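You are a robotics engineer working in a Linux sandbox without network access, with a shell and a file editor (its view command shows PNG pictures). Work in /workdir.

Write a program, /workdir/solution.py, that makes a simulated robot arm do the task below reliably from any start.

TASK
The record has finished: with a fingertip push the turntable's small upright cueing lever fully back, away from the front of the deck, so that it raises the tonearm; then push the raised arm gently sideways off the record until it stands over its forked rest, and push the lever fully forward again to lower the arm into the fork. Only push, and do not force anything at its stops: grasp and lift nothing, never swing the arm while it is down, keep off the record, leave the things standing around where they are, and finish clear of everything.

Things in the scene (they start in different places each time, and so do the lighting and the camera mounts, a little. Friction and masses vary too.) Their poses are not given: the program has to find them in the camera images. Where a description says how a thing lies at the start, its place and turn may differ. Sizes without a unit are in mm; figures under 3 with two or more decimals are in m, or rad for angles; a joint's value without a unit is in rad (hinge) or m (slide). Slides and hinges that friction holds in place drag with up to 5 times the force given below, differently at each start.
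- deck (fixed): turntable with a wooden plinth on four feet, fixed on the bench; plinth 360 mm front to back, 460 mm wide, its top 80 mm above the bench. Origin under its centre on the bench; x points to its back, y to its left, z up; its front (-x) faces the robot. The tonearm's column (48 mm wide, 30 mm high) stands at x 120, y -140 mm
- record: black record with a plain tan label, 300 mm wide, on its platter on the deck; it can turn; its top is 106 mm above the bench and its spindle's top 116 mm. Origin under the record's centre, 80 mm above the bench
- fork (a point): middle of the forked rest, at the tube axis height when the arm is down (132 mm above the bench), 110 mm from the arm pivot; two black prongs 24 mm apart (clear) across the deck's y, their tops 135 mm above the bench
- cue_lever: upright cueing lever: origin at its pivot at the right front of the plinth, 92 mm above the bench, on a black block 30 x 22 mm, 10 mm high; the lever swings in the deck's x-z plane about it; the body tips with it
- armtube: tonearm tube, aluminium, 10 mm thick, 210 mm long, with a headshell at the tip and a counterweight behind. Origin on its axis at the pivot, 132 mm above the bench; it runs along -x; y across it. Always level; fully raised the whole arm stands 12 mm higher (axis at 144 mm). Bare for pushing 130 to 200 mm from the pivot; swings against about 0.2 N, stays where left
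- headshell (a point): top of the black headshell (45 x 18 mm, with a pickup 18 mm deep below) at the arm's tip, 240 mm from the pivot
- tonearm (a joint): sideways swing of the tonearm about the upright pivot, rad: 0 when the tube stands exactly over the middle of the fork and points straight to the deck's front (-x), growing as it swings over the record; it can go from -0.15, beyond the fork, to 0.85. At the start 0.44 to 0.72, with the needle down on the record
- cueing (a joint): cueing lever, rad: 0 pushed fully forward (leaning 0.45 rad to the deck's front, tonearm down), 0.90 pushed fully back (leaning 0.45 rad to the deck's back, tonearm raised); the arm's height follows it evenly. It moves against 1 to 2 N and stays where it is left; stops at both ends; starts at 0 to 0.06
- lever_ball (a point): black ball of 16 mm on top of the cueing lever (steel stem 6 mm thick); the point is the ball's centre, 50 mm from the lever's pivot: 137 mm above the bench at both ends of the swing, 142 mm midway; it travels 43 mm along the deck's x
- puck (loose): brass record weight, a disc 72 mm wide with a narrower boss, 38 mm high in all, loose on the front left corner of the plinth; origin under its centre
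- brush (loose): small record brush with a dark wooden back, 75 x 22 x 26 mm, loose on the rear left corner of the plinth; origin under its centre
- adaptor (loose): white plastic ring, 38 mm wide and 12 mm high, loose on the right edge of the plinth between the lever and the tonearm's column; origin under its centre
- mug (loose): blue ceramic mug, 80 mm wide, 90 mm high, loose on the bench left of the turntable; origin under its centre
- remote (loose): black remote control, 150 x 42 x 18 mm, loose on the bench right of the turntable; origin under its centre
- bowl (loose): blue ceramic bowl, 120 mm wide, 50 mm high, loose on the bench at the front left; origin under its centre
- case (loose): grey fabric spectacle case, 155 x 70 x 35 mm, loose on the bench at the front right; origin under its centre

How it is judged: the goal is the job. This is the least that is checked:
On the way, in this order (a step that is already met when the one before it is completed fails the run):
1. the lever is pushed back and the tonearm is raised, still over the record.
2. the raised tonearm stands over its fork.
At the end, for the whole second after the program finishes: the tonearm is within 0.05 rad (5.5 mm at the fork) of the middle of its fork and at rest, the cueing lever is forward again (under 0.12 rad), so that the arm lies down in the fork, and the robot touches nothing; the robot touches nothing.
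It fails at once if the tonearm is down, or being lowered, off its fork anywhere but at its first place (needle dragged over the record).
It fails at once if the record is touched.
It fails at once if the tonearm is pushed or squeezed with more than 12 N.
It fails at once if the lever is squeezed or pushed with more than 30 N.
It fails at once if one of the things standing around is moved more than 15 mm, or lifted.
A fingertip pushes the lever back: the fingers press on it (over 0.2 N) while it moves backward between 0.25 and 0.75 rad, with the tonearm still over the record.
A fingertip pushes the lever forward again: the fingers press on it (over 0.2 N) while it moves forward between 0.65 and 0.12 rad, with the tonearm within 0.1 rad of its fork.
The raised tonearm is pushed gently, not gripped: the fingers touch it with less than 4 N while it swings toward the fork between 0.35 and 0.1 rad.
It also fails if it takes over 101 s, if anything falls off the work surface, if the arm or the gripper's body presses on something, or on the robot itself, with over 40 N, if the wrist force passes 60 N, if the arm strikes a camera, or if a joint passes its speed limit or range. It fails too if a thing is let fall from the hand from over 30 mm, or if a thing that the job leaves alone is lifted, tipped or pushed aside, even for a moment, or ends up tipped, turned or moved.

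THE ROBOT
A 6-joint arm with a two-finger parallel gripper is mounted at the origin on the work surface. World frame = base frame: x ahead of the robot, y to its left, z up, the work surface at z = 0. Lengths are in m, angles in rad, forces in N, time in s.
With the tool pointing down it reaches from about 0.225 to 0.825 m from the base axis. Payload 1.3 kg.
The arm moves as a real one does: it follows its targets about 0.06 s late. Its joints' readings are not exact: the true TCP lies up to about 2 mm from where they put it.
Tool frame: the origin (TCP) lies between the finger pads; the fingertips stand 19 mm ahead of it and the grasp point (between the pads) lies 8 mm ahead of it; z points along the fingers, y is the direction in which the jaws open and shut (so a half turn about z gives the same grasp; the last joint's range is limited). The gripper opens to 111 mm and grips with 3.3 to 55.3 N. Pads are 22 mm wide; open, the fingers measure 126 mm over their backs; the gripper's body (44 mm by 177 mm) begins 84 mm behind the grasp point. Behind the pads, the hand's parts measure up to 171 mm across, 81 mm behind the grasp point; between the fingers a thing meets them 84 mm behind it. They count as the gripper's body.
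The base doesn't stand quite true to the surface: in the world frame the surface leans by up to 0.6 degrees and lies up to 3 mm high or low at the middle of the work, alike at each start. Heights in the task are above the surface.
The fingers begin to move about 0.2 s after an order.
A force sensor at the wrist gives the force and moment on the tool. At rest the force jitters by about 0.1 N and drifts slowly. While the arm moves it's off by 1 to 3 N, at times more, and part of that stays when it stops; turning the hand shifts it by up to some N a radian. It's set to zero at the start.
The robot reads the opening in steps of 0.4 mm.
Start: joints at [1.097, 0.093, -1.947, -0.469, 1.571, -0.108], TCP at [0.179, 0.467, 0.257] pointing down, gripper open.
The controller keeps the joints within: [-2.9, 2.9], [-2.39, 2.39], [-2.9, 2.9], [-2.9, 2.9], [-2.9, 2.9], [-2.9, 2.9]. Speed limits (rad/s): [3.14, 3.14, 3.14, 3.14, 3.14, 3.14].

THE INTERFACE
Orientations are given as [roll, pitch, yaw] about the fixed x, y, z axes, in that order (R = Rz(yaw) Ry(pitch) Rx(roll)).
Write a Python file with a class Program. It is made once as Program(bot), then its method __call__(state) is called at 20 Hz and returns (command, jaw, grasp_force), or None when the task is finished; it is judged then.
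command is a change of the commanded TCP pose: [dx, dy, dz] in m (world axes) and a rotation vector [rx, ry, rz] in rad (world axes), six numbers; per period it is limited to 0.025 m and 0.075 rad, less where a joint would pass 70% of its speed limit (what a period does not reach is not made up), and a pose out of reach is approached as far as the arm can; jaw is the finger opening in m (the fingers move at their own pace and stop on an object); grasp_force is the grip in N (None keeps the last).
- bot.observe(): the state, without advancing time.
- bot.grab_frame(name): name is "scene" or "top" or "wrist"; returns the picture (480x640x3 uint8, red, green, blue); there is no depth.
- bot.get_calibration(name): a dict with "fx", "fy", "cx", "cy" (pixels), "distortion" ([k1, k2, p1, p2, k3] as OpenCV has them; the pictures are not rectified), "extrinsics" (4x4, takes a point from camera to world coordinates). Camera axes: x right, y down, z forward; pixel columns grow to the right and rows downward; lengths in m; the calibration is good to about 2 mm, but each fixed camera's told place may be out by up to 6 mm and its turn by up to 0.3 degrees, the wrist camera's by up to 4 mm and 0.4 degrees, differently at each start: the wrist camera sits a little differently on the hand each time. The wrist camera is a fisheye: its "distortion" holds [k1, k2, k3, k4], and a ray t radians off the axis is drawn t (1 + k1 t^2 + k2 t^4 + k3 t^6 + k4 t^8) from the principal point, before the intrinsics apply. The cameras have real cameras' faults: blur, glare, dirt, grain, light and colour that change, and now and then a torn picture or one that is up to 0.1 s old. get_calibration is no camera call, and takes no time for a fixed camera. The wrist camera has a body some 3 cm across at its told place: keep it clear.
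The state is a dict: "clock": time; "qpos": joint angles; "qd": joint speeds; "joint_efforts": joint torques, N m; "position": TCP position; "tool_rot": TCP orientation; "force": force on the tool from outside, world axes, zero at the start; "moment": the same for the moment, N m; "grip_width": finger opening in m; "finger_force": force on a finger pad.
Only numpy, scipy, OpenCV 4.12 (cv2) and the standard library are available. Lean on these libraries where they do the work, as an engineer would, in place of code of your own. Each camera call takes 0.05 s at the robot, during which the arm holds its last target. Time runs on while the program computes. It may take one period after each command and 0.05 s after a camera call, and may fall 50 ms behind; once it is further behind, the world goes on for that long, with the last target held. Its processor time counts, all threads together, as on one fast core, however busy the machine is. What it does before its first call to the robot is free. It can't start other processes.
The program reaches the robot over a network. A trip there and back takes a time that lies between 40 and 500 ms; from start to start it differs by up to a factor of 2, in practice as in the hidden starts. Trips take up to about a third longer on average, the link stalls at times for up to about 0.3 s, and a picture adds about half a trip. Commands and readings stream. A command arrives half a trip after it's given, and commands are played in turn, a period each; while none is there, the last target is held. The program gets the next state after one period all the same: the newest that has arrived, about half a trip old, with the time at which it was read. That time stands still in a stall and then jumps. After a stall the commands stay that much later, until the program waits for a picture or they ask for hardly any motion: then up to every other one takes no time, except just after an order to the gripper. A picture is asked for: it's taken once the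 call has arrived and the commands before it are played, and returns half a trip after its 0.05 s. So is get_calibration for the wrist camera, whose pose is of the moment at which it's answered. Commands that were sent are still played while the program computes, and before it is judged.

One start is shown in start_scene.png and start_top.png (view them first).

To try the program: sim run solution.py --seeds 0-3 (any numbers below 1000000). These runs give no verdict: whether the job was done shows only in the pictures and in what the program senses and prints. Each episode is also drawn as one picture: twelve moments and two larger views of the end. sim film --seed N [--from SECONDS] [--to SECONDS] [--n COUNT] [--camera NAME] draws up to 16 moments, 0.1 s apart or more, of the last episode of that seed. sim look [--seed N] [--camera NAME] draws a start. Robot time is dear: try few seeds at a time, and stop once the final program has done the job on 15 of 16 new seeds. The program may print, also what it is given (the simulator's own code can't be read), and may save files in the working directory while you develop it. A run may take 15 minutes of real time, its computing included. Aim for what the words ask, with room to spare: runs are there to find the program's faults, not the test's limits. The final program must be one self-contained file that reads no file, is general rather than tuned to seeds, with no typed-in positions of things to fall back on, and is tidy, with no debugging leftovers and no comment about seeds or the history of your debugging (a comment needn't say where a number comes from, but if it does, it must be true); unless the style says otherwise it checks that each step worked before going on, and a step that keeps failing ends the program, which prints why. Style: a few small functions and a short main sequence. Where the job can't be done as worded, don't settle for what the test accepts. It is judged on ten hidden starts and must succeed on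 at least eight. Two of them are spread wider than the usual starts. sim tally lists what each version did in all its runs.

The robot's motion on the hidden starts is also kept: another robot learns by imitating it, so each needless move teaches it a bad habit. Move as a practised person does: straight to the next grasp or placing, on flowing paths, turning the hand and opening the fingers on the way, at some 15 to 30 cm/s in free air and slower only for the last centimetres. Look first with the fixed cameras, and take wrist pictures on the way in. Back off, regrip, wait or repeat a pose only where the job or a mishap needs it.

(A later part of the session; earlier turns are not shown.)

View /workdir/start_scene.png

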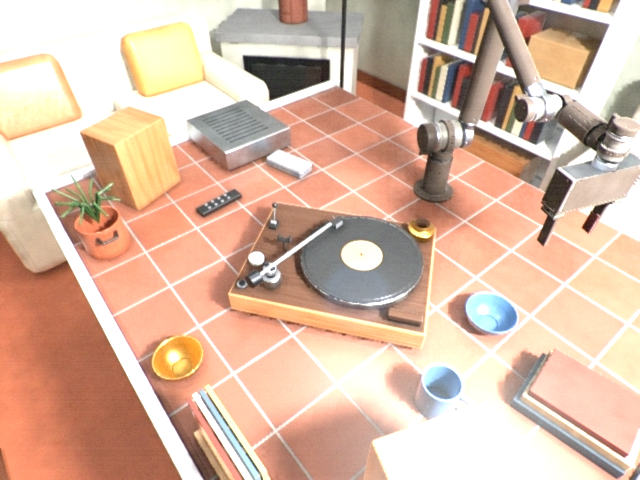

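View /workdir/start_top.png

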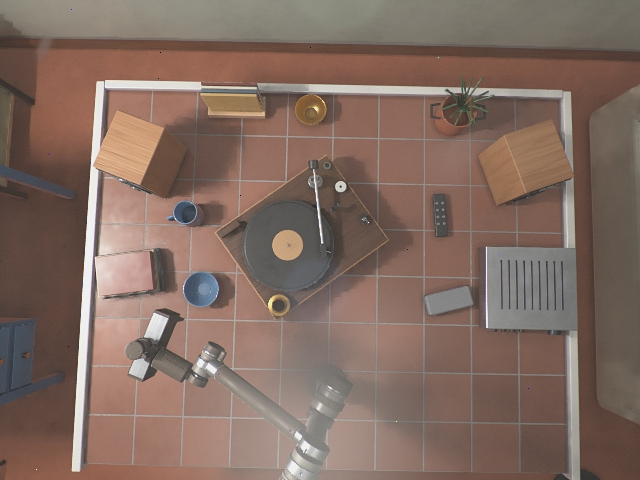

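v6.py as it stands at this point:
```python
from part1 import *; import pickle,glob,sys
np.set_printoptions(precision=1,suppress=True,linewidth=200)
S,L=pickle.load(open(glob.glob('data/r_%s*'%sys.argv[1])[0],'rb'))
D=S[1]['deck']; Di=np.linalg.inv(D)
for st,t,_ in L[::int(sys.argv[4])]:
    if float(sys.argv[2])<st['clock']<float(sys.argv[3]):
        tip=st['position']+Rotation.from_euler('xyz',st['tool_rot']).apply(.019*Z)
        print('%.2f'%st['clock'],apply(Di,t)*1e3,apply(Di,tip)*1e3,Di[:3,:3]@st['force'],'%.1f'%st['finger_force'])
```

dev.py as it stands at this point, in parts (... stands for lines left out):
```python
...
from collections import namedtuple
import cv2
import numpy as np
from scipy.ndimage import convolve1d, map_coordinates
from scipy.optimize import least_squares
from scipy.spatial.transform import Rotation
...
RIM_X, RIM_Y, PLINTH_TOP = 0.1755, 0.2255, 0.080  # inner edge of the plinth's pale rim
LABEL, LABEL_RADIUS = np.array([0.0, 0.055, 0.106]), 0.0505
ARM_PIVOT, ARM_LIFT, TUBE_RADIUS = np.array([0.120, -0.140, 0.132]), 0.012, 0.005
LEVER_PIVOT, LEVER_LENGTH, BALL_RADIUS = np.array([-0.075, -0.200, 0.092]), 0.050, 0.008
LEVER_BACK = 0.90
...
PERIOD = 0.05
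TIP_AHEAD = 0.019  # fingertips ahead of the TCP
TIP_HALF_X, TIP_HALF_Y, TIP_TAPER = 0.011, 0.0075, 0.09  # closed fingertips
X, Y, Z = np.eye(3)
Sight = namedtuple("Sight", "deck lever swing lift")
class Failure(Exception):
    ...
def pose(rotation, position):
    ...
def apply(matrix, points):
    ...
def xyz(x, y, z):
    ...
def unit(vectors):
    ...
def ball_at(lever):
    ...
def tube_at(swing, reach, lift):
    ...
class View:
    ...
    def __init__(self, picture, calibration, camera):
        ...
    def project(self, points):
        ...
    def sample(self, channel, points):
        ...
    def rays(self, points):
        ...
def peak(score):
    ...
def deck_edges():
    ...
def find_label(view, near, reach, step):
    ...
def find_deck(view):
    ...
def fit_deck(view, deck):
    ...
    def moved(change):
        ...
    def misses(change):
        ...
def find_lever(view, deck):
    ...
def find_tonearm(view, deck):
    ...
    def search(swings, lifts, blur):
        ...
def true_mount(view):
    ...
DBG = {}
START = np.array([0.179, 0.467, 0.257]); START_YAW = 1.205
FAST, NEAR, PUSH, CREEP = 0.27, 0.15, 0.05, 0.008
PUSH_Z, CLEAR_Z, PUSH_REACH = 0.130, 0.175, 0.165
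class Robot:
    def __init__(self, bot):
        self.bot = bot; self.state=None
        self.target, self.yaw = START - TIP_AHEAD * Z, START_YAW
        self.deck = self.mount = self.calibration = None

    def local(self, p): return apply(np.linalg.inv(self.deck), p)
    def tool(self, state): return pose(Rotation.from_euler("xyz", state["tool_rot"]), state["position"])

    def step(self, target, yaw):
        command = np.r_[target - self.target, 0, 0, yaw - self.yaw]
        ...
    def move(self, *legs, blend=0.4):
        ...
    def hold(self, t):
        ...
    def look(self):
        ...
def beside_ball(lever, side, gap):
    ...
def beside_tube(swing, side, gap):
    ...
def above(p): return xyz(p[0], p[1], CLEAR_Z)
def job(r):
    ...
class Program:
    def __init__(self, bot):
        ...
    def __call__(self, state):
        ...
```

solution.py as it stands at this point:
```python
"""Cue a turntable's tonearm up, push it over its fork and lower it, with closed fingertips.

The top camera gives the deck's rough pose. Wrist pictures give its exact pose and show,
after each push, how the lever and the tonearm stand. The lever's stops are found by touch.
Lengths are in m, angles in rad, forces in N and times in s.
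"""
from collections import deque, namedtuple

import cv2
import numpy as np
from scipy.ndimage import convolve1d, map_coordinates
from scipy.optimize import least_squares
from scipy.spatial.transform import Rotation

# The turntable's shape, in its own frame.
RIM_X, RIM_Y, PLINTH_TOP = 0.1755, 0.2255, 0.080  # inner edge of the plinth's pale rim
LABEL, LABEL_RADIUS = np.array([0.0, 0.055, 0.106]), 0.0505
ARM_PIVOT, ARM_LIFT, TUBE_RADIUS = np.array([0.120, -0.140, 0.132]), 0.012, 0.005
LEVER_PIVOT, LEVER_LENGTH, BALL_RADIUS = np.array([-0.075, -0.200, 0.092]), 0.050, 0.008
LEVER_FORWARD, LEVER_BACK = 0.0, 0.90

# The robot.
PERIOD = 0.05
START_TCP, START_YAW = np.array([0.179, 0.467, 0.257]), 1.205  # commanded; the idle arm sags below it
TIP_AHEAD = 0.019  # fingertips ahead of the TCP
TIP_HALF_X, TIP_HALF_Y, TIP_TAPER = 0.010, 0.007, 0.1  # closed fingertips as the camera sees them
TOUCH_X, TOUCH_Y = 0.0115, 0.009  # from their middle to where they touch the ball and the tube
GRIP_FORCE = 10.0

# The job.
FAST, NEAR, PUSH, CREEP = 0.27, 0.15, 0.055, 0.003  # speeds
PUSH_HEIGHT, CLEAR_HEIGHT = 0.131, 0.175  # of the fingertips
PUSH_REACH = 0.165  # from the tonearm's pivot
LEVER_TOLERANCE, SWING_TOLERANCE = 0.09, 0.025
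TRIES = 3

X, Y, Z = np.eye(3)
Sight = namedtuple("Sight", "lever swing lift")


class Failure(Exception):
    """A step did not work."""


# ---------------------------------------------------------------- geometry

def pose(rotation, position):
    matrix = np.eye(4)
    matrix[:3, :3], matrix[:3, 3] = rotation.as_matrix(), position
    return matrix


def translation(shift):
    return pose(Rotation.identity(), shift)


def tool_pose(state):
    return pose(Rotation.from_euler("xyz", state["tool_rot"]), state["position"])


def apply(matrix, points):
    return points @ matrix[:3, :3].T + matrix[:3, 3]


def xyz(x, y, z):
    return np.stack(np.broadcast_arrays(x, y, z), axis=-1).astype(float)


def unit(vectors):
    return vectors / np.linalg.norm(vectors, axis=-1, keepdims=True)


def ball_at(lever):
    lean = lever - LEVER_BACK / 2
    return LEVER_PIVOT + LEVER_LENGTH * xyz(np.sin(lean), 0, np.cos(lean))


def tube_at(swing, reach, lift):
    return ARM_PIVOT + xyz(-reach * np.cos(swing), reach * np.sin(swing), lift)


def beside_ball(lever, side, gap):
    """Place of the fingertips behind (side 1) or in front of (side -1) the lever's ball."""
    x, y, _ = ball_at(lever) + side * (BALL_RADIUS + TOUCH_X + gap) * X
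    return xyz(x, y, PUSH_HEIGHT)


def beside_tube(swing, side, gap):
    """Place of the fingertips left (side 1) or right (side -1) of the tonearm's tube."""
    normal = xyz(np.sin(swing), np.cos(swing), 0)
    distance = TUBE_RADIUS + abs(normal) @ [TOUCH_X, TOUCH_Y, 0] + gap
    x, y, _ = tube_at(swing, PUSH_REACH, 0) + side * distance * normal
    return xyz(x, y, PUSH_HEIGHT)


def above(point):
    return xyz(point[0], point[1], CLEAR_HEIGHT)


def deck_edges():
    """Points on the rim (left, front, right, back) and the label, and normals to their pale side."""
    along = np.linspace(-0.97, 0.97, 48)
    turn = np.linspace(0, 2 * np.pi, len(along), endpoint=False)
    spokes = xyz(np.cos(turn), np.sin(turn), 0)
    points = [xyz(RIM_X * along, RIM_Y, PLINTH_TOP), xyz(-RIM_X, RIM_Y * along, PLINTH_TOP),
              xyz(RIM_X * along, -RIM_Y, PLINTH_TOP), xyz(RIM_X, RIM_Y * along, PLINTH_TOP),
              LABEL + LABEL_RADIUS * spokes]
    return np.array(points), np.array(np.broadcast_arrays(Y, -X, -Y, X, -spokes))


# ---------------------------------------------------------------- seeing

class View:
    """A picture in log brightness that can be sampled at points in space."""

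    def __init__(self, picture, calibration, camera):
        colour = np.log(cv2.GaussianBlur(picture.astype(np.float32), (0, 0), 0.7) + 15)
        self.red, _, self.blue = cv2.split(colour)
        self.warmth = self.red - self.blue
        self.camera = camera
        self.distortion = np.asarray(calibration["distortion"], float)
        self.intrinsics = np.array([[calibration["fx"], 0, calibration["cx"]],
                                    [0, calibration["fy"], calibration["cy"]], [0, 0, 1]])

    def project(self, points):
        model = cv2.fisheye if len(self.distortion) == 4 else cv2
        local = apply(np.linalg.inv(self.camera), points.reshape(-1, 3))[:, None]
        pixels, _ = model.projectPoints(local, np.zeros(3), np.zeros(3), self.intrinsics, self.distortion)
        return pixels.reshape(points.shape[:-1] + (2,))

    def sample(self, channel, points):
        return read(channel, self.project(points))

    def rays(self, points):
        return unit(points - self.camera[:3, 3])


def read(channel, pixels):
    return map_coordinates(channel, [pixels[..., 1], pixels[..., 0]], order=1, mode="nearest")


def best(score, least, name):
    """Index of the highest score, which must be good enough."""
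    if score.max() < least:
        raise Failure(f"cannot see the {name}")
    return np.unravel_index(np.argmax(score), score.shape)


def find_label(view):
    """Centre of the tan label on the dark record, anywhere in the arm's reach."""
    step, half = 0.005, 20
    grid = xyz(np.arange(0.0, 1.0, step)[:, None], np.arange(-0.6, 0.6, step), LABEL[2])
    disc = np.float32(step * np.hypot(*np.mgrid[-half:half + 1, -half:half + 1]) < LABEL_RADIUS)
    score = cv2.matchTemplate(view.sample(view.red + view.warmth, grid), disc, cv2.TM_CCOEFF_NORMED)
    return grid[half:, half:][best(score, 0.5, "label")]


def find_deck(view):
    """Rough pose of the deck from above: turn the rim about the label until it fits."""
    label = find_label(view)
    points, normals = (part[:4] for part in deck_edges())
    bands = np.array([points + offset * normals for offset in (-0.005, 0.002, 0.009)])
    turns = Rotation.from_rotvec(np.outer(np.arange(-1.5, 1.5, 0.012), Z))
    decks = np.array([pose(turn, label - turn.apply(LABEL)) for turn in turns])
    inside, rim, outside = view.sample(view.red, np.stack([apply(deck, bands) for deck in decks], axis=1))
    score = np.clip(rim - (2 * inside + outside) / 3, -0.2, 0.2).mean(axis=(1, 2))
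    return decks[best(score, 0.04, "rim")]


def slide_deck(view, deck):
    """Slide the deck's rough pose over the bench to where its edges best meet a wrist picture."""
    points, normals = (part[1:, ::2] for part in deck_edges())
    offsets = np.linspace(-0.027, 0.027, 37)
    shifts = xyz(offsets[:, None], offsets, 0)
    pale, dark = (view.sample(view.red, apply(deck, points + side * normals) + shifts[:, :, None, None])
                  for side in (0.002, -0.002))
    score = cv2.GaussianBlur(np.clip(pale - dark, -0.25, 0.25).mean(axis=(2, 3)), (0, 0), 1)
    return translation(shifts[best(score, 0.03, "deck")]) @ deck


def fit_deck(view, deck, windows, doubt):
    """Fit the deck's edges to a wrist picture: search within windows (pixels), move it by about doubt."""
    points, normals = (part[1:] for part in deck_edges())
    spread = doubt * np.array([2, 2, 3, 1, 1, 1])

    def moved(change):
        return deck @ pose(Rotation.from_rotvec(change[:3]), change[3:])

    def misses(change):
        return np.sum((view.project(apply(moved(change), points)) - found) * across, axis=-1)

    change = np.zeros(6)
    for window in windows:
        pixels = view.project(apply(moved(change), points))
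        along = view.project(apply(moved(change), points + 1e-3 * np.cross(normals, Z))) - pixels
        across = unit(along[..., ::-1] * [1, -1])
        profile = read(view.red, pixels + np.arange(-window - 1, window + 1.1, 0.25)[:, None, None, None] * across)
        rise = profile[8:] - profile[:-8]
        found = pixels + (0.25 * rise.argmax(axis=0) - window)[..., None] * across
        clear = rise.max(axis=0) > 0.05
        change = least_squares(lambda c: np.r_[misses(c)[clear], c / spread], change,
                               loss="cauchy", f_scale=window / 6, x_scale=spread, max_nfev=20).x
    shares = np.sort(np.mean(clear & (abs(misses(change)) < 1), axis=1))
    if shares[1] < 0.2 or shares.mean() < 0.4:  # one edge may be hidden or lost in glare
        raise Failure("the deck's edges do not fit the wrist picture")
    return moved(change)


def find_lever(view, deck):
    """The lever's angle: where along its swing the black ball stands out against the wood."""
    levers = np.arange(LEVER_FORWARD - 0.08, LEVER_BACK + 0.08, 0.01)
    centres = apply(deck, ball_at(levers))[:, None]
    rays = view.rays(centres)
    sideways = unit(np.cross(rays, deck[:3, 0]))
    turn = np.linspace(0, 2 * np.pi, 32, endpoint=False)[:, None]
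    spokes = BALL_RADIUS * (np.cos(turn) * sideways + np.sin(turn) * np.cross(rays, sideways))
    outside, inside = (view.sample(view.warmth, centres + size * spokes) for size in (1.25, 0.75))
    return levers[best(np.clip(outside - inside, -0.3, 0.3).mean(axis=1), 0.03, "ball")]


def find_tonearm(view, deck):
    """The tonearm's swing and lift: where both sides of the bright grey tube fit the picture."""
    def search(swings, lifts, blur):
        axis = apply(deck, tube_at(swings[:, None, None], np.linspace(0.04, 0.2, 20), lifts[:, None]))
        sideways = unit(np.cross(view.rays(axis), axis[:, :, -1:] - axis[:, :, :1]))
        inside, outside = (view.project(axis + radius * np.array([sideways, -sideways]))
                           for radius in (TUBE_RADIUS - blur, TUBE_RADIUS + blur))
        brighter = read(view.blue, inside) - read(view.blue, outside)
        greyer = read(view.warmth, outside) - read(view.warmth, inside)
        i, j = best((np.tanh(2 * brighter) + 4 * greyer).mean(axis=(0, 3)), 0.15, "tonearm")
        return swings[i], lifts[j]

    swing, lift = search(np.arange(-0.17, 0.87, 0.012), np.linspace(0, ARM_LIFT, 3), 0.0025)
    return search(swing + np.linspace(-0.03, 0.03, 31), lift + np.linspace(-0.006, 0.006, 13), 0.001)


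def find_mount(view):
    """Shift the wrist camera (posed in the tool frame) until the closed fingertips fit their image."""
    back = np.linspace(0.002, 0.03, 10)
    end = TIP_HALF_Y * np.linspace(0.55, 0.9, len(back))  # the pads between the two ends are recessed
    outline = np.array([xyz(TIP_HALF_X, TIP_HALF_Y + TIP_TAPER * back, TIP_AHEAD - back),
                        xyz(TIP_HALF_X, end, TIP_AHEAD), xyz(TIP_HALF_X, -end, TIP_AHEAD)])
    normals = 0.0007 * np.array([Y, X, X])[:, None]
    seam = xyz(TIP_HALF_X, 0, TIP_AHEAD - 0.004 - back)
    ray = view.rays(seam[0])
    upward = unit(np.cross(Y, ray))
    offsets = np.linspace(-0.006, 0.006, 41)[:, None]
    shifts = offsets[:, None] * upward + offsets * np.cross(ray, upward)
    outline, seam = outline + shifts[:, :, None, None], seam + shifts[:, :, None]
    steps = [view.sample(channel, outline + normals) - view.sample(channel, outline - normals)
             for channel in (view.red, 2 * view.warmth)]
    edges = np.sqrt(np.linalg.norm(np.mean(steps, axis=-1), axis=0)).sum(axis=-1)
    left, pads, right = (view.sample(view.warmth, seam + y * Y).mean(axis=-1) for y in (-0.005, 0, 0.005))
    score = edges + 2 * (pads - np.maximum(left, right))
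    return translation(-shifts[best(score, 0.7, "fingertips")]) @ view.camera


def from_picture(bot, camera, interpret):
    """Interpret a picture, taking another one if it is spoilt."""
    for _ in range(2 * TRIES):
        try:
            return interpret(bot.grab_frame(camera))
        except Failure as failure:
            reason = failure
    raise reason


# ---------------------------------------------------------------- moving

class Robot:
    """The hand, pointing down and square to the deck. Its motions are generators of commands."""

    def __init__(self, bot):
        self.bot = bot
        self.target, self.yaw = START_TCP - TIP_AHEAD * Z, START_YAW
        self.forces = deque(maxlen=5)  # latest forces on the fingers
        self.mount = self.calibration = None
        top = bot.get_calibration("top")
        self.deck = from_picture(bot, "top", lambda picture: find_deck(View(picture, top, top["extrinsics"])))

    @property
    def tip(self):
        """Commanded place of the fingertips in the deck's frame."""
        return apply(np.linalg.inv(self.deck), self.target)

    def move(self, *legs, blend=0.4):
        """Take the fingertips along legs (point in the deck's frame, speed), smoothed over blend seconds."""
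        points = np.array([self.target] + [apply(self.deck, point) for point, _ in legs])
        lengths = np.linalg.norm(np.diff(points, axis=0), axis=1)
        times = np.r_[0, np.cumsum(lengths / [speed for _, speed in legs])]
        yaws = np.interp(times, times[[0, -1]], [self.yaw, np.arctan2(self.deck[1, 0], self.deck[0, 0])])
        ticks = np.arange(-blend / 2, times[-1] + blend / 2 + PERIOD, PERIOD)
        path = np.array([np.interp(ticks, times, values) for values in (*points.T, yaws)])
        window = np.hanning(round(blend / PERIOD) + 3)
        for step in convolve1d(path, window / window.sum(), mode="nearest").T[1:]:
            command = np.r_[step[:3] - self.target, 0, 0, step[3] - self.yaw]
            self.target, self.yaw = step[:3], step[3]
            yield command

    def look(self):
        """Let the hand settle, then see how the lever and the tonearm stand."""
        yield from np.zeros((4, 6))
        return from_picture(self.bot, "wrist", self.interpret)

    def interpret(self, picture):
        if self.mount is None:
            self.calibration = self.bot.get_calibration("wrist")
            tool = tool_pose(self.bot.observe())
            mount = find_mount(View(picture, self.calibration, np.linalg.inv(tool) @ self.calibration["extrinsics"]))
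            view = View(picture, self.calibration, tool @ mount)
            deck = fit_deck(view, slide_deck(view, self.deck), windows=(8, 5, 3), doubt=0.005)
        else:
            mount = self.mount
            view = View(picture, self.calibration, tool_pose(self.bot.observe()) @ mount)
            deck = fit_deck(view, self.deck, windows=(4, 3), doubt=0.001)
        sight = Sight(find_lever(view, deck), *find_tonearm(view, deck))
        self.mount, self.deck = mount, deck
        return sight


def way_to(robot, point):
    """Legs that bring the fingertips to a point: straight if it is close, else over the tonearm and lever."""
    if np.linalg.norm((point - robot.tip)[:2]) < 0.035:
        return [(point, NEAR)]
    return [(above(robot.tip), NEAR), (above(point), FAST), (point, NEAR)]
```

```bash
cd /workdir; python3 - <<'E'
s=open('solution.py').read()
s=s[:s.index('    def look(self):')]+'''    def look(self, *finders):
        """Let the hand settle, take a wrist picture and return what the finders make of it."""
        def interpret(picture):
            view = self.register(picture)
            return [find(view, self.deck) for find in finders]

        yield from np.zeros((4, 6))
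        return from_picture(self.bot, "wrist", interpret)

    def register(self, picture):
        """Update the deck's pose from a wrist picture; the first one also fixes the camera's mount."""
        if self.mount is None:
            self.calibration = self.bot.get_calibration("wrist")
            tool = tool_pose(self.bot.observe())
            mount = find_mount(View(picture, self.calibration, np.linalg.inv(tool) @ self.calibration["extrinsics"]))
            view = View(picture, self.calibration, tool @ mount)
            self.deck = fit_deck(view, slide_deck(view, self.deck), windows=(8, 5, 3), doubt=0.005)
            self.mount = mount
        else:
            view = View(picture, self.calibration, tool_pose(self.bot.observe()) @ self.mount)
            self.deck = fit_deck(view, self.deck, windows=(5, 3), doubt=0.001)
        return view


def hop(start, end):
    """Legs that take the fingertips over the tonearm and the lever, unless they are there already."""
    if np.linalg.norm(end - start) < 0.005:
        return [(end, PUSH)]
    return [(start, NEAR), (above(start), NEAR), (above(end), FAST), (end, NEAR)]


def push_lever(robot, goal):
    """Push the lever through its swing and creep onto its stop. Returns whether the stop was felt."""
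    side = 1 if goal == LEVER_FORWARD else -1
    yield from robot.move(*hop(robot.tip, beside_ball(LEVER_BACK - goal, side, GAP)),
                          (beside_ball(goal, side, 0.003), PUSH))
    firm = min(1.5 * np.median(robot.forces) + 0.4, MOST_FINGER_FORCE)
    for command in robot.move((beside_ball(goal, side, -0.007), CREEP), blend=0):
        if robot.forces[-1] > firm:
            return True
        yield command
    return False


# ---------------------------------------------------------------- the job

def raise_arm(robot):
    """Push the lever back. Returns the raised tonearm's swing."""
    for _ in range(TRIES):
        stopped = yield from push_lever(robot, LEVER_BACK)
        yield from robot.move((robot.tip - GAP / 2 * X, PUSH), blend=0.1)
        [(swing, lift)] = yield from robot.look(find_tonearm)
        if stopped and lift > ARM_LIFT / 2:
            return swing
    raise Failure("the lever does not raise the tonearm")


def swing_arm(robot, swing):
    """Push the raised tonearm along its arc to the fork, and check it from behind the lever."""
    aim = 0.0
    for _ in range(TRIES):
        side = np.sign(swing)
        arc = [(beside_tube(angle, side, 0), PUSH) for angle in np.linspace(swing, aim + side * 0.02, 10)]
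        yield from robot.move(*hop(robot.tip, beside_tube(swing, side, GAP)), *arc,
                              (beside_tube(aim, side, 0), PUSH / 3))
        yield from robot.move(*hop(beside_tube(aim, side, GAP), beside_ball(LEVER_BACK, 1, GAP)))
        [(swing, _)] = yield from robot.look(find_tonearm)
        if abs(swing) < SWING_TOLERANCE:
            return
        aim -= np.clip(swing / 2, -0.02, 0.02)
    raise Failure(f"the tonearm stays {swing:.3f} rad off its fork")


def lower_arm(robot):
    """Push the lever forward, draw the hand clear and check the result."""
    for _ in range(TRIES):
        yield from push_lever(robot, LEVER_FORWARD)
        yield from robot.move(*hop(robot.tip + GAP * X, LOOKOUT), blend=0.3)
        lever, (swing, _) = yield from robot.look(find_lever, find_tonearm)
        if abs(swing) > FORK_PLAY:
            raise Failure(f"the tonearm has moved {swing:.3f} rad off its fork")
        if lever < LEVER_TOLERANCE:
            return
    raise Failure(f"the lever stays {lever:.2f} rad short of its forward stop")


def job(robot):
    try:
        robot.survey()
        yield from robot.move((LOOKOUT, FAST), blend=0.8)
        yield from robot.look()
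        swing = yield from raise_arm(robot)
        yield from swing_arm(robot, swing)
        yield from lower_arm(robot)
        print("Done: the tonearm lies in its fork.")
    except Failure as failure:
        print(f"Stopped: {failure}.")
        if robot.deck is not None:
            yield from robot.move((above(robot.tip), NEAR))


class Program:
    def __init__(self, bot):
        self.robot = Robot(bot)
        self.commands = job(self.robot)

    def __call__(self, state):
        self.robot.forces.append(state["finger_force"])
        command = next(self.commands, None)
        return None if command is None else (command, 0.0, GRIP_FORCE)
'''
s=s.replace('''        self.mount = self.calibration = None
        top = bot.get_calibration("top")
        self.deck = from_picture(bot, "top", lambda picture: find_deck(View(picture, top, top["extrinsics"])))
''','''        self.deck = self.mount = self.calibration = None

    def survey(self):
        """Find the deck with the top camera."""
        top = self.bot.get_calibration("top")
        self.deck = from_picture(self.bot, "top", lambda picture: find_deck(View(picture, top, top["extrinsics"])))
''')
s=s.replace('deque, namedtuple','deque').replace('Sight = namedtuple("Sight", "lever swing lift")\n','')
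s=s.replace('''PUSH_REACH = 0.165  # from the tonearm's pivot
LEVER_TOLERANCE, SWING_TOLERANCE = 0.09, 0.025
''','''LOOKOUT = np.array([-0.128, -0.175, CLEAR_HEIGHT])  # in the deck's frame: fingertips seen against plain wood
REACH_LEFT, REACH_RIGHT = 0.165, 0.143  # where to push the tube; on its right the lever must be cleared
GAP = 0.013  # left beside a thing while the fingers go down or up
MOST_FINGER_FORCE = 9.0
LEVER_TOLERANCE, SWING_TOLERANCE, FORK_PLAY = 0.09, 0.03, 0.05
''').replace('tube_at(swing, PUSH_REACH, 0)','tube_at(swing, REACH_LEFT if side > 0 else REACH_RIGHT, 0)')
open('solution.py','w').write(s)
E
cat > hook.py <<'E'

import pickle
SHOTS=[];LOG=[];TOP=[];SC={}
_best=best
def best(score,least,name):
    SC[name]=round(float(score.max()),2)
    if score.max()<least: print('  weak',name,SC[name])
    return _best(score,least,name)
_reg=Robot.register
def reg(self,p):
    d=self.deck; first=self.mount is None
    try: return _reg(self,p)
    except Failure as e: print('  retake',e); raise
    finally:
        st=self.bot.observe(); t=tool_pose(st)
        if first: self.told=np.linalg.inv(t)@self.calibration['extrinsics']
        SHOTS.append(dict(img=p,cal=self.calibration,tool=t,mount=self.mount,told=self.told,deck=d,fit=self.deck,clock=st['clock']))
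Robot.register=reg
_look=Robot.look
def look(self,*f):
    r=yield from _look(self,*f)
    print('t=%.1f'%SHOTS[-1]['clock'],[np.round(x,3).tolist() for x in r],'piv',(apply(self.deck,LEVER_PIVOT)*1e3).round(1))
    return r
Robot.look=look
_pl=push_lever
def push_lever(r,g):
    ok=yield from _pl(r,g); side=1 if g==0 else -1
    tip=apply(np.linalg.inv(r.deck),apply(tool_pose(r.bot.observe()),TIP_AHEAD*Z))
    print('  stop',ok,'gap %.1f'%(side*(tip-beside_ball(g,side,0))[0]*1e3),np.round(r.forces,1)); return ok
_call=Program.__call__
def call(self,st):
    o=_call(self,st); r=self.robot; LOG.append((st,r.target,r.deck))
    if o is None:
        tag='%.4f'%r.bot.get_calibration('top')['extrinsics'][0,3]
        ff=np.array([l[0]['finger_force'] for l in LOG]); tt=np.array([l[0]['clock'] for l in LOG]); idx=np.where(ff>.02)[0]
        if len(idx): print('contacts',['%.1f-%.1f:%.1f'%(tt[g[0]],tt[g[-1]],2*ff[g].max()) for g in np.split(idx,np.where(np.diff(idx)>5)[0]+1)])
        print(tag,'yaw %.2f'%r.yaw,SC,None if r.mount is None else ((r.told-r.mount)[:3,3]*1e3).round(1))
        pickle.dump((SHOTS,LOG),open('data/r_%s.pkl'%tag,'wb'))
    return o
Program.__call__=call
E
mkdir -p old; mv data/r_* old/; cat solution.py hook.py > dev.py; sim run dev.py --seeds 0-3
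```

```text
seed 0: ran (19.96 s, 0.23 s of it while the program computed)
  peaks (forces smoothed over 0.04 s; joint_speed as a share of its limit): {'wrist_N': 8.61, 'joint_speed': 0.27}
  printed:
    t=4.4 [] piv [ 431.9 -181.3   93.1]
      stop True gap -1.3 [1.2 1.2 1.4 1.6 1.9]
    t=8.8 [[0.486, 0.009]] piv [ 430.3 -181.1   92.5]
    t=14.3 [[0.012, 0.006]] piv [ 431.1 -180.2   92.6]
      stop True gap -0.3 [0.6 0.6 0.9 1.1 1.4]
    t=18.6 [-0.01, [0.002, 0.0]] piv [ 431.9 -179.3   92.1]
    Done: the tonearm lies in its fork.
    contacts ['5.6-8.5:6.0', '10.8-12.7:0.6', '15.0-17.5:6.1']
    0.3352 yaw -0.22 {'label': 0.91, 'rim': 0.12, 'fingertips': 2.38, 'deck': 0.05, 'tonearm': 1.83, 'ball': 0.27} [-1.1  0.6 -0.5]
seed 1: ran (21.19 s, 0.24 s of it while the program computed)
  peaks (forces smoothed over 0.04 s; joint_speed as a share of its limit): {'wrist_N': 9.29, 'joint_speed': 0.26}
  printed:
    t=4.6 [] piv [ 452.3 -151.    92.8]
      stop True gap -1.0 [1.2 1.2 1.3 1.6 1.9]
    t=9.1 [[0.622, 0.009]] piv [ 450.3 -150.7   92.4]
    t=15.2 [[0.006, 0.007]] piv [ 451.  -149.5   93.7]
      stop True gap -0.3 [0.6 0.6 1.  1.2 1.4]
    t=19.8 [-0.01, [-0.002, -0.006]] piv [ 450.9 -151.3   92.6]
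    Done: the tonearm lies in its fork.
    contacts ['5.8-8.6:7.1', '11.2-13.6:1.1', '16.1-18.6:6.8']
    0.3168 yaw -0.22 {'label': 0.95, 'rim': 0.11, 'fingertips': 1.9, 'deck': 0.15, 'tonearm': 1.04, 'ball': 0.25} [-0.2 -3.9  0.5]
seed 2: ran (20.07 s, 0.24 s of it while the program computed)
  peaks (forces smoothed over 0.04 s; joint_speed as a share of its limit): {'wrist_N': 9.4, 'joint_speed': 0.28}
  printed:
    t=4.3 [] piv [ 462.5 -158.3   91.9]
      stop True gap -1.5 [1.2 1.2 1.3 1.6 1.8]
    t=8.7 [[0.63, 0.01]] piv [ 460.8 -158.5   91.1]
    t=14.7 [[0.0, 0.005]] piv [ 460.9 -156.    92.8]
      stop True gap 0.9 [0.8 0.8 0.8 1.4 1.7]
    t=18.7 [-0.01, [-0.004, -0.006]] piv [ 461.  -160.8   92.1]
    Done: the tonearm lies in its fork.
    contacts ['5.5-8.4:5.9', '10.9-13.2:0.8', '15.4-17.8:7.0']
    0.3280 yaw -0.13 {'label': 0.96, 'rim': 0.13, 'fingertips': 1.98, 'deck': 0.1, 'tonearm': 1.35, 'ball': 0.17} [-1.4 -0.  -0.5]
seed 3: ran (20.94 s, 0.17 s of it while the program computed)
  peaks (forces smoothed over 0.04 s; joint_speed as a share of its limit): {'wrist_N': 8.38, 'joint_speed': 0.28}
  printed:
    t=4.7 [] piv [ 419.5 -214.    94.8]
      stop True gap -0.1 [1.2 1.2 1.2 1.6 1.8]
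    t=9.0 [[0.628, 0.01]] piv [ 416.3 -213.3   94.3]
    t=15.1 [[0.006, 0.006]] piv [ 417.6 -211.5   96.1]
      stop True gap -0.2 [0.8 0.9 1.2 1.3 1.6]
    t=19.5 [-0.03, [0.006, -0.003]] piv [ 419.  -212.9   94.4]
    Done: the tonearm lies in its fork.
    contacts ['5.9-8.5:7.2', '11.1-13.6:1.1', '15.9-18.4:6.2']
    0.3421 yaw -0.17 {'label': 0.96, 'rim': 0.09, 'fingertips': 2.85, 'deck': 0.14, 'tonearm': 1.7, 'ball': 0.26} [ 0.8 -0.6  0.4]
seed 0 drawn, picture: /workdir/pics/film_17_0.png
seed 1 drawn, picture: /workdir/pics/film_17_1.png
seed 2 drawn, picture: /workdir/pics/film_17_2.png
seed 3 drawn, picture: /workdir/pics/film_17_3.png
4 run
```

```bash
cd /workdir; cat > v10.py <<'E'
from solution import *; import pickle,glob,sys
rows=[]
for tag in sys.argv[1:]:
  I=[]
  for s in pickle.load(open(glob.glob('data/r_%s*'%tag)[0],'rb'))[0][:4]:
    im=cv2.resize(s['img'][...,::-1],None,fx=1.25,fy=1.25,interpolation=cv2.INTER_CUBIC)
    v=View(s['img'],s['cal'],s['tool']@(s['told'] if s['mount'] is None else s['mount']))
    for u in v.project(apply(s['fit'],np.r_[deck_edges()[0][:,::2].reshape(-1,3),[[.01,-.152,.135],[.01,-.128,.135]]])): cv2.circle(im,tuple(int(x) for x in (u+.5)*1.25),1,(0,255,0),-1)
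    I.append(im[:450,30:530])
  rows.append(np.hstack(I+[I[0]*0]*(4-len(I))))
cv2.imwrite('pics/w.png',np.vstack(rows))
E
python3 v10.py 0.335 0.3168 0.328 0.342; python3 v6.py 0.328 12.6 19 2
```

View /workdir/pics/w.png

View /workdir/pics/film_17_2.png

```text
12.71 [ -46.5 -126.4  130.2] [ -46.3 -121.8  130.7] [ 0.1 -0.5  0.1] 0.3
12.81 [ -46.5 -126.2  130.2] [ -46.7 -124.6  130.7] [-0.1  0.3 -0.1] 0.3
12.90 [ -46.5 -124.3  130.5] [ -46.8 -125.9  130.7] [-0.3  0.1 -0.6] 0.3
13.01 [ -46.5 -119.7  133.4] [ -47.  -126.4  130.6] [-0.4  0.1 -0.5] 0.4
13.09 [ -46.5 -115.2  141.7] [ -47.  -126.5  130.5] [-0.5  0.1 -0.5] 0.2
13.21 [ -46.3 -114.2  154.4] [ -47.1 -126.2  131.4] [-0.4 -0.9 -1.2] 0.0
13.31 [ -44.8 -119.7  166. ] [ -49.9 -124.8  134.1] [-0.6  0.2 -1.2] 0.0
13.41 [ -40.6 -134.7  172.4] [ -50.7 -118.3  143.1] [-0.7  0.8 -1.6] 0.0
13.51 [ -34.3 -157.6  174. ] [ -49.3 -115.4  156.3] [-0.2  0.5 -0.3] 0.0
13.60 [ -28.  -180.2  172.2] [ -46.8 -118.8  166. ] [-1.3 -0.2 -0.6] 0.0
13.70 [ -24.  -194.6  165.6] [ -42.  -135.4  172.9] [-1.  -1.3 -1.4] 0.0
13.81 [ -22.5 -199.8  153.7] [ -33.6 -161.3  177.8] [-0.2 -1.4  0.3] 0.0
13.91 [ -22.4 -200.4  141.1] [ -29.2 -185.8  174.7] [-0.4 -0.3  0.7] 0.0
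14.01 [ -22.4 -200.4  133.1] [ -26.3 -200.9  165.7] [-1.4 -2.1 -0.2] 0.0
14.10 [ -22.4 -200.4  130.5] [ -21.2 -201.4  156.6] [ 1.1 -0.9  0. ] 0.0
14.21 [ -22.4 -200.4  130.2] [ -21.7 -203.7  143.4] [-1.3 -0.7 -1.4] 0.0
14.31 [ -22.4 -200.4  130.2] [ -21.6 -202.9  136.2] [ 0.1  0.3 -1.4] 0.0
14.41 [ -22.4 -200.4  130.2] [ -21.8 -201.8  133.2] [-0.3 -0.7 -0.7] 0.0
14.80 [ -22.5 -200.2  130.4] [ -22.7 -201.6  131. ] [-0.6 -0.4 -0.7] 0.0
14.90 [ -23.3 -199.5  130.9] [ -22.8 -201.7  130.9] [-0.5 -0.5 -0.6] 0.0
15.00 [ -26.1 -198.5  131.6] [ -22.8 -201.3  130.8] [-0.7 -0.4 -0.6] 0.0
15.10 [ -30.7 -198.   131.9] [ -23.  -200.6  130.6] [-1.2  0.1 -0.3] 0.0
15.20 [ -36.1 -197.9  132. ] [ -24.7 -199.4  129. ] [-0.1  0.4 -0.5] 0.0
15.30 [ -41.6 -197.9  132. ] [ -29.  -198.   127.6] [-0.8 -0.4 -0.7] 0.0
15.40 [ -47.1 -197.9  132. ] [ -32.7 -196.8  129.5] [-0.1 -0.6  0. ] 0.0
15.50 [ -52.6 -197.8  132. ] [ -37.1 -196.3  131.5] [ 0.4 -0.5  0. ] 0.8
15.59 [ -58.1 -197.8  132. ] [ -41.  -196.4  133.5] [ 1.7 -1.1  1.6] 1.1
15.70 [ -63.6 -197.8  132. ] [ -46.6 -196.2  134.6] [ 2.  -0.9  2.7] 1.2
15.80 [ -68.9 -197.8  132. ] [ -53.6 -195.9  133.1] [1.2 0.4 2.1] 0.9
15.90 [ -73.2 -197.8  132. ] [ -60.  -196.2  132.3] [1.4 0.5 1.1] 0.7
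15.99 [ -75.5 -197.8  132. ] [ -65.2 -196.4  132.1] [ 0.7 -1.1  0.8] 0.6
16.09 [ -76.1 -197.8  132. ] [ -70.7 -196.4  131.7] [ 0.4  0.4 -0.2] 0.7
16.20 [ -76.3 -197.8  132. ] [ -75.4 -196.5  130.9] [ 1.2 -0.7 -2.6] 0.8
16.30 [ -76.6 -197.8  132. ] [ -76.9 -196.7  131.2] [ 1.1 -0.2 -1.6] 0.6
16.40 [ -76.9 -197.8  132. ] [ -76.9 -196.9  131.8] [ 0.6 -0.4 -1.5] 0.4
16.50 [ -77.2 -197.8  132. ] [ -76.8 -197.2  132.2] [ 0.2 -0.5 -1. ] 0.1
16.60 [ -77.5 -197.8  132. ] [ -76.9 -197.6  132.5] [ 0.3 -0.4 -0.8] 0.4
16.70 [ -77.8 -197.8  132. ] [ -77.1 -197.6  132.5] [ 0.5 -0.3 -1.2] 0.5
16.79 [ -78.1 -197.8  132. ] [ -77.5 -197.6  132.4] [ 0.7 -0.6 -1.4] 0.6
16.79 [ -78.4 -197.8  132. ] [ -77.5 -197.6  132.4] [ 0.7 -0.6 -1.4] 0.6
17.00 [ -78.7 -197.8  131.9] [ -78.  -197.6  132.3] [ 1.2 -0.7 -2. ] 0.8
17.10 [ -79.  -197.8  131.9] [ -78.  -197.6  132.3] [ 1.2 -0.5 -2. ] 0.8
17.20 [ -79.3 -197.8  131.9] [ -78.1 -197.6  132.4] [ 2.1 -0.9 -3.1] 1.4
17.30 [ -78.  -197.8  132. ] [ -78.2 -197.5  132.4] [ 3.6 -1.1 -4.1] 2.1
17.40 [ -72.7 -197.8  134.2] [ -78.3 -197.5  132.5] [ 4.9 -1.4 -5.2] 2.8
17.50 [ -67.6 -197.7  142.6] [ -78.4 -197.5  132.5] [ 6.2 -1.6 -6.3] 3.3
17.60 [ -66.6 -197.6  156.3] [ -78.5 -197.5  132.5] [ 6.6 -1.7 -6.4] 3.5
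17.69 [ -70.8 -195.9  168.8] [ -78.4 -197.5  132.5] [ 6.  -1.7 -6.8] 3.4
17.79 [ -85.7 -190.   174.9] [ -76.6 -199.   135.3] [-1.8 -0.8 -1.2] 0.0
17.89 [-107.9 -181.1  175.9] [ -72.1 -200.9  142.1] [-0.4 -1.2 -1.6] 0.0
18.00 [-124.3 -174.6  175.8] [ -71.  -201.   156.5] [-0.5 -1.  -0.3] 0.0
18.10 [-129.5 -172.5  175.8] [ -75.9 -200.7  169.3] [-0.3  0.2 -1.8] 0.0
18.20 [-129.8 -172.4  175.8] [ -90.  -197.2  178. ] [ 1.3 -1.9  0.6] 0.0
18.29 [-129.8 -172.4  175.8] [-111.  -187.4  177.4] [-0.7  0.6 -0.3] 0.0
18.39 [-129.8 -172.4  175.8] [-126.1 -179.6  177.1] [-1.1 -1.6 -1.2] 0.0
```

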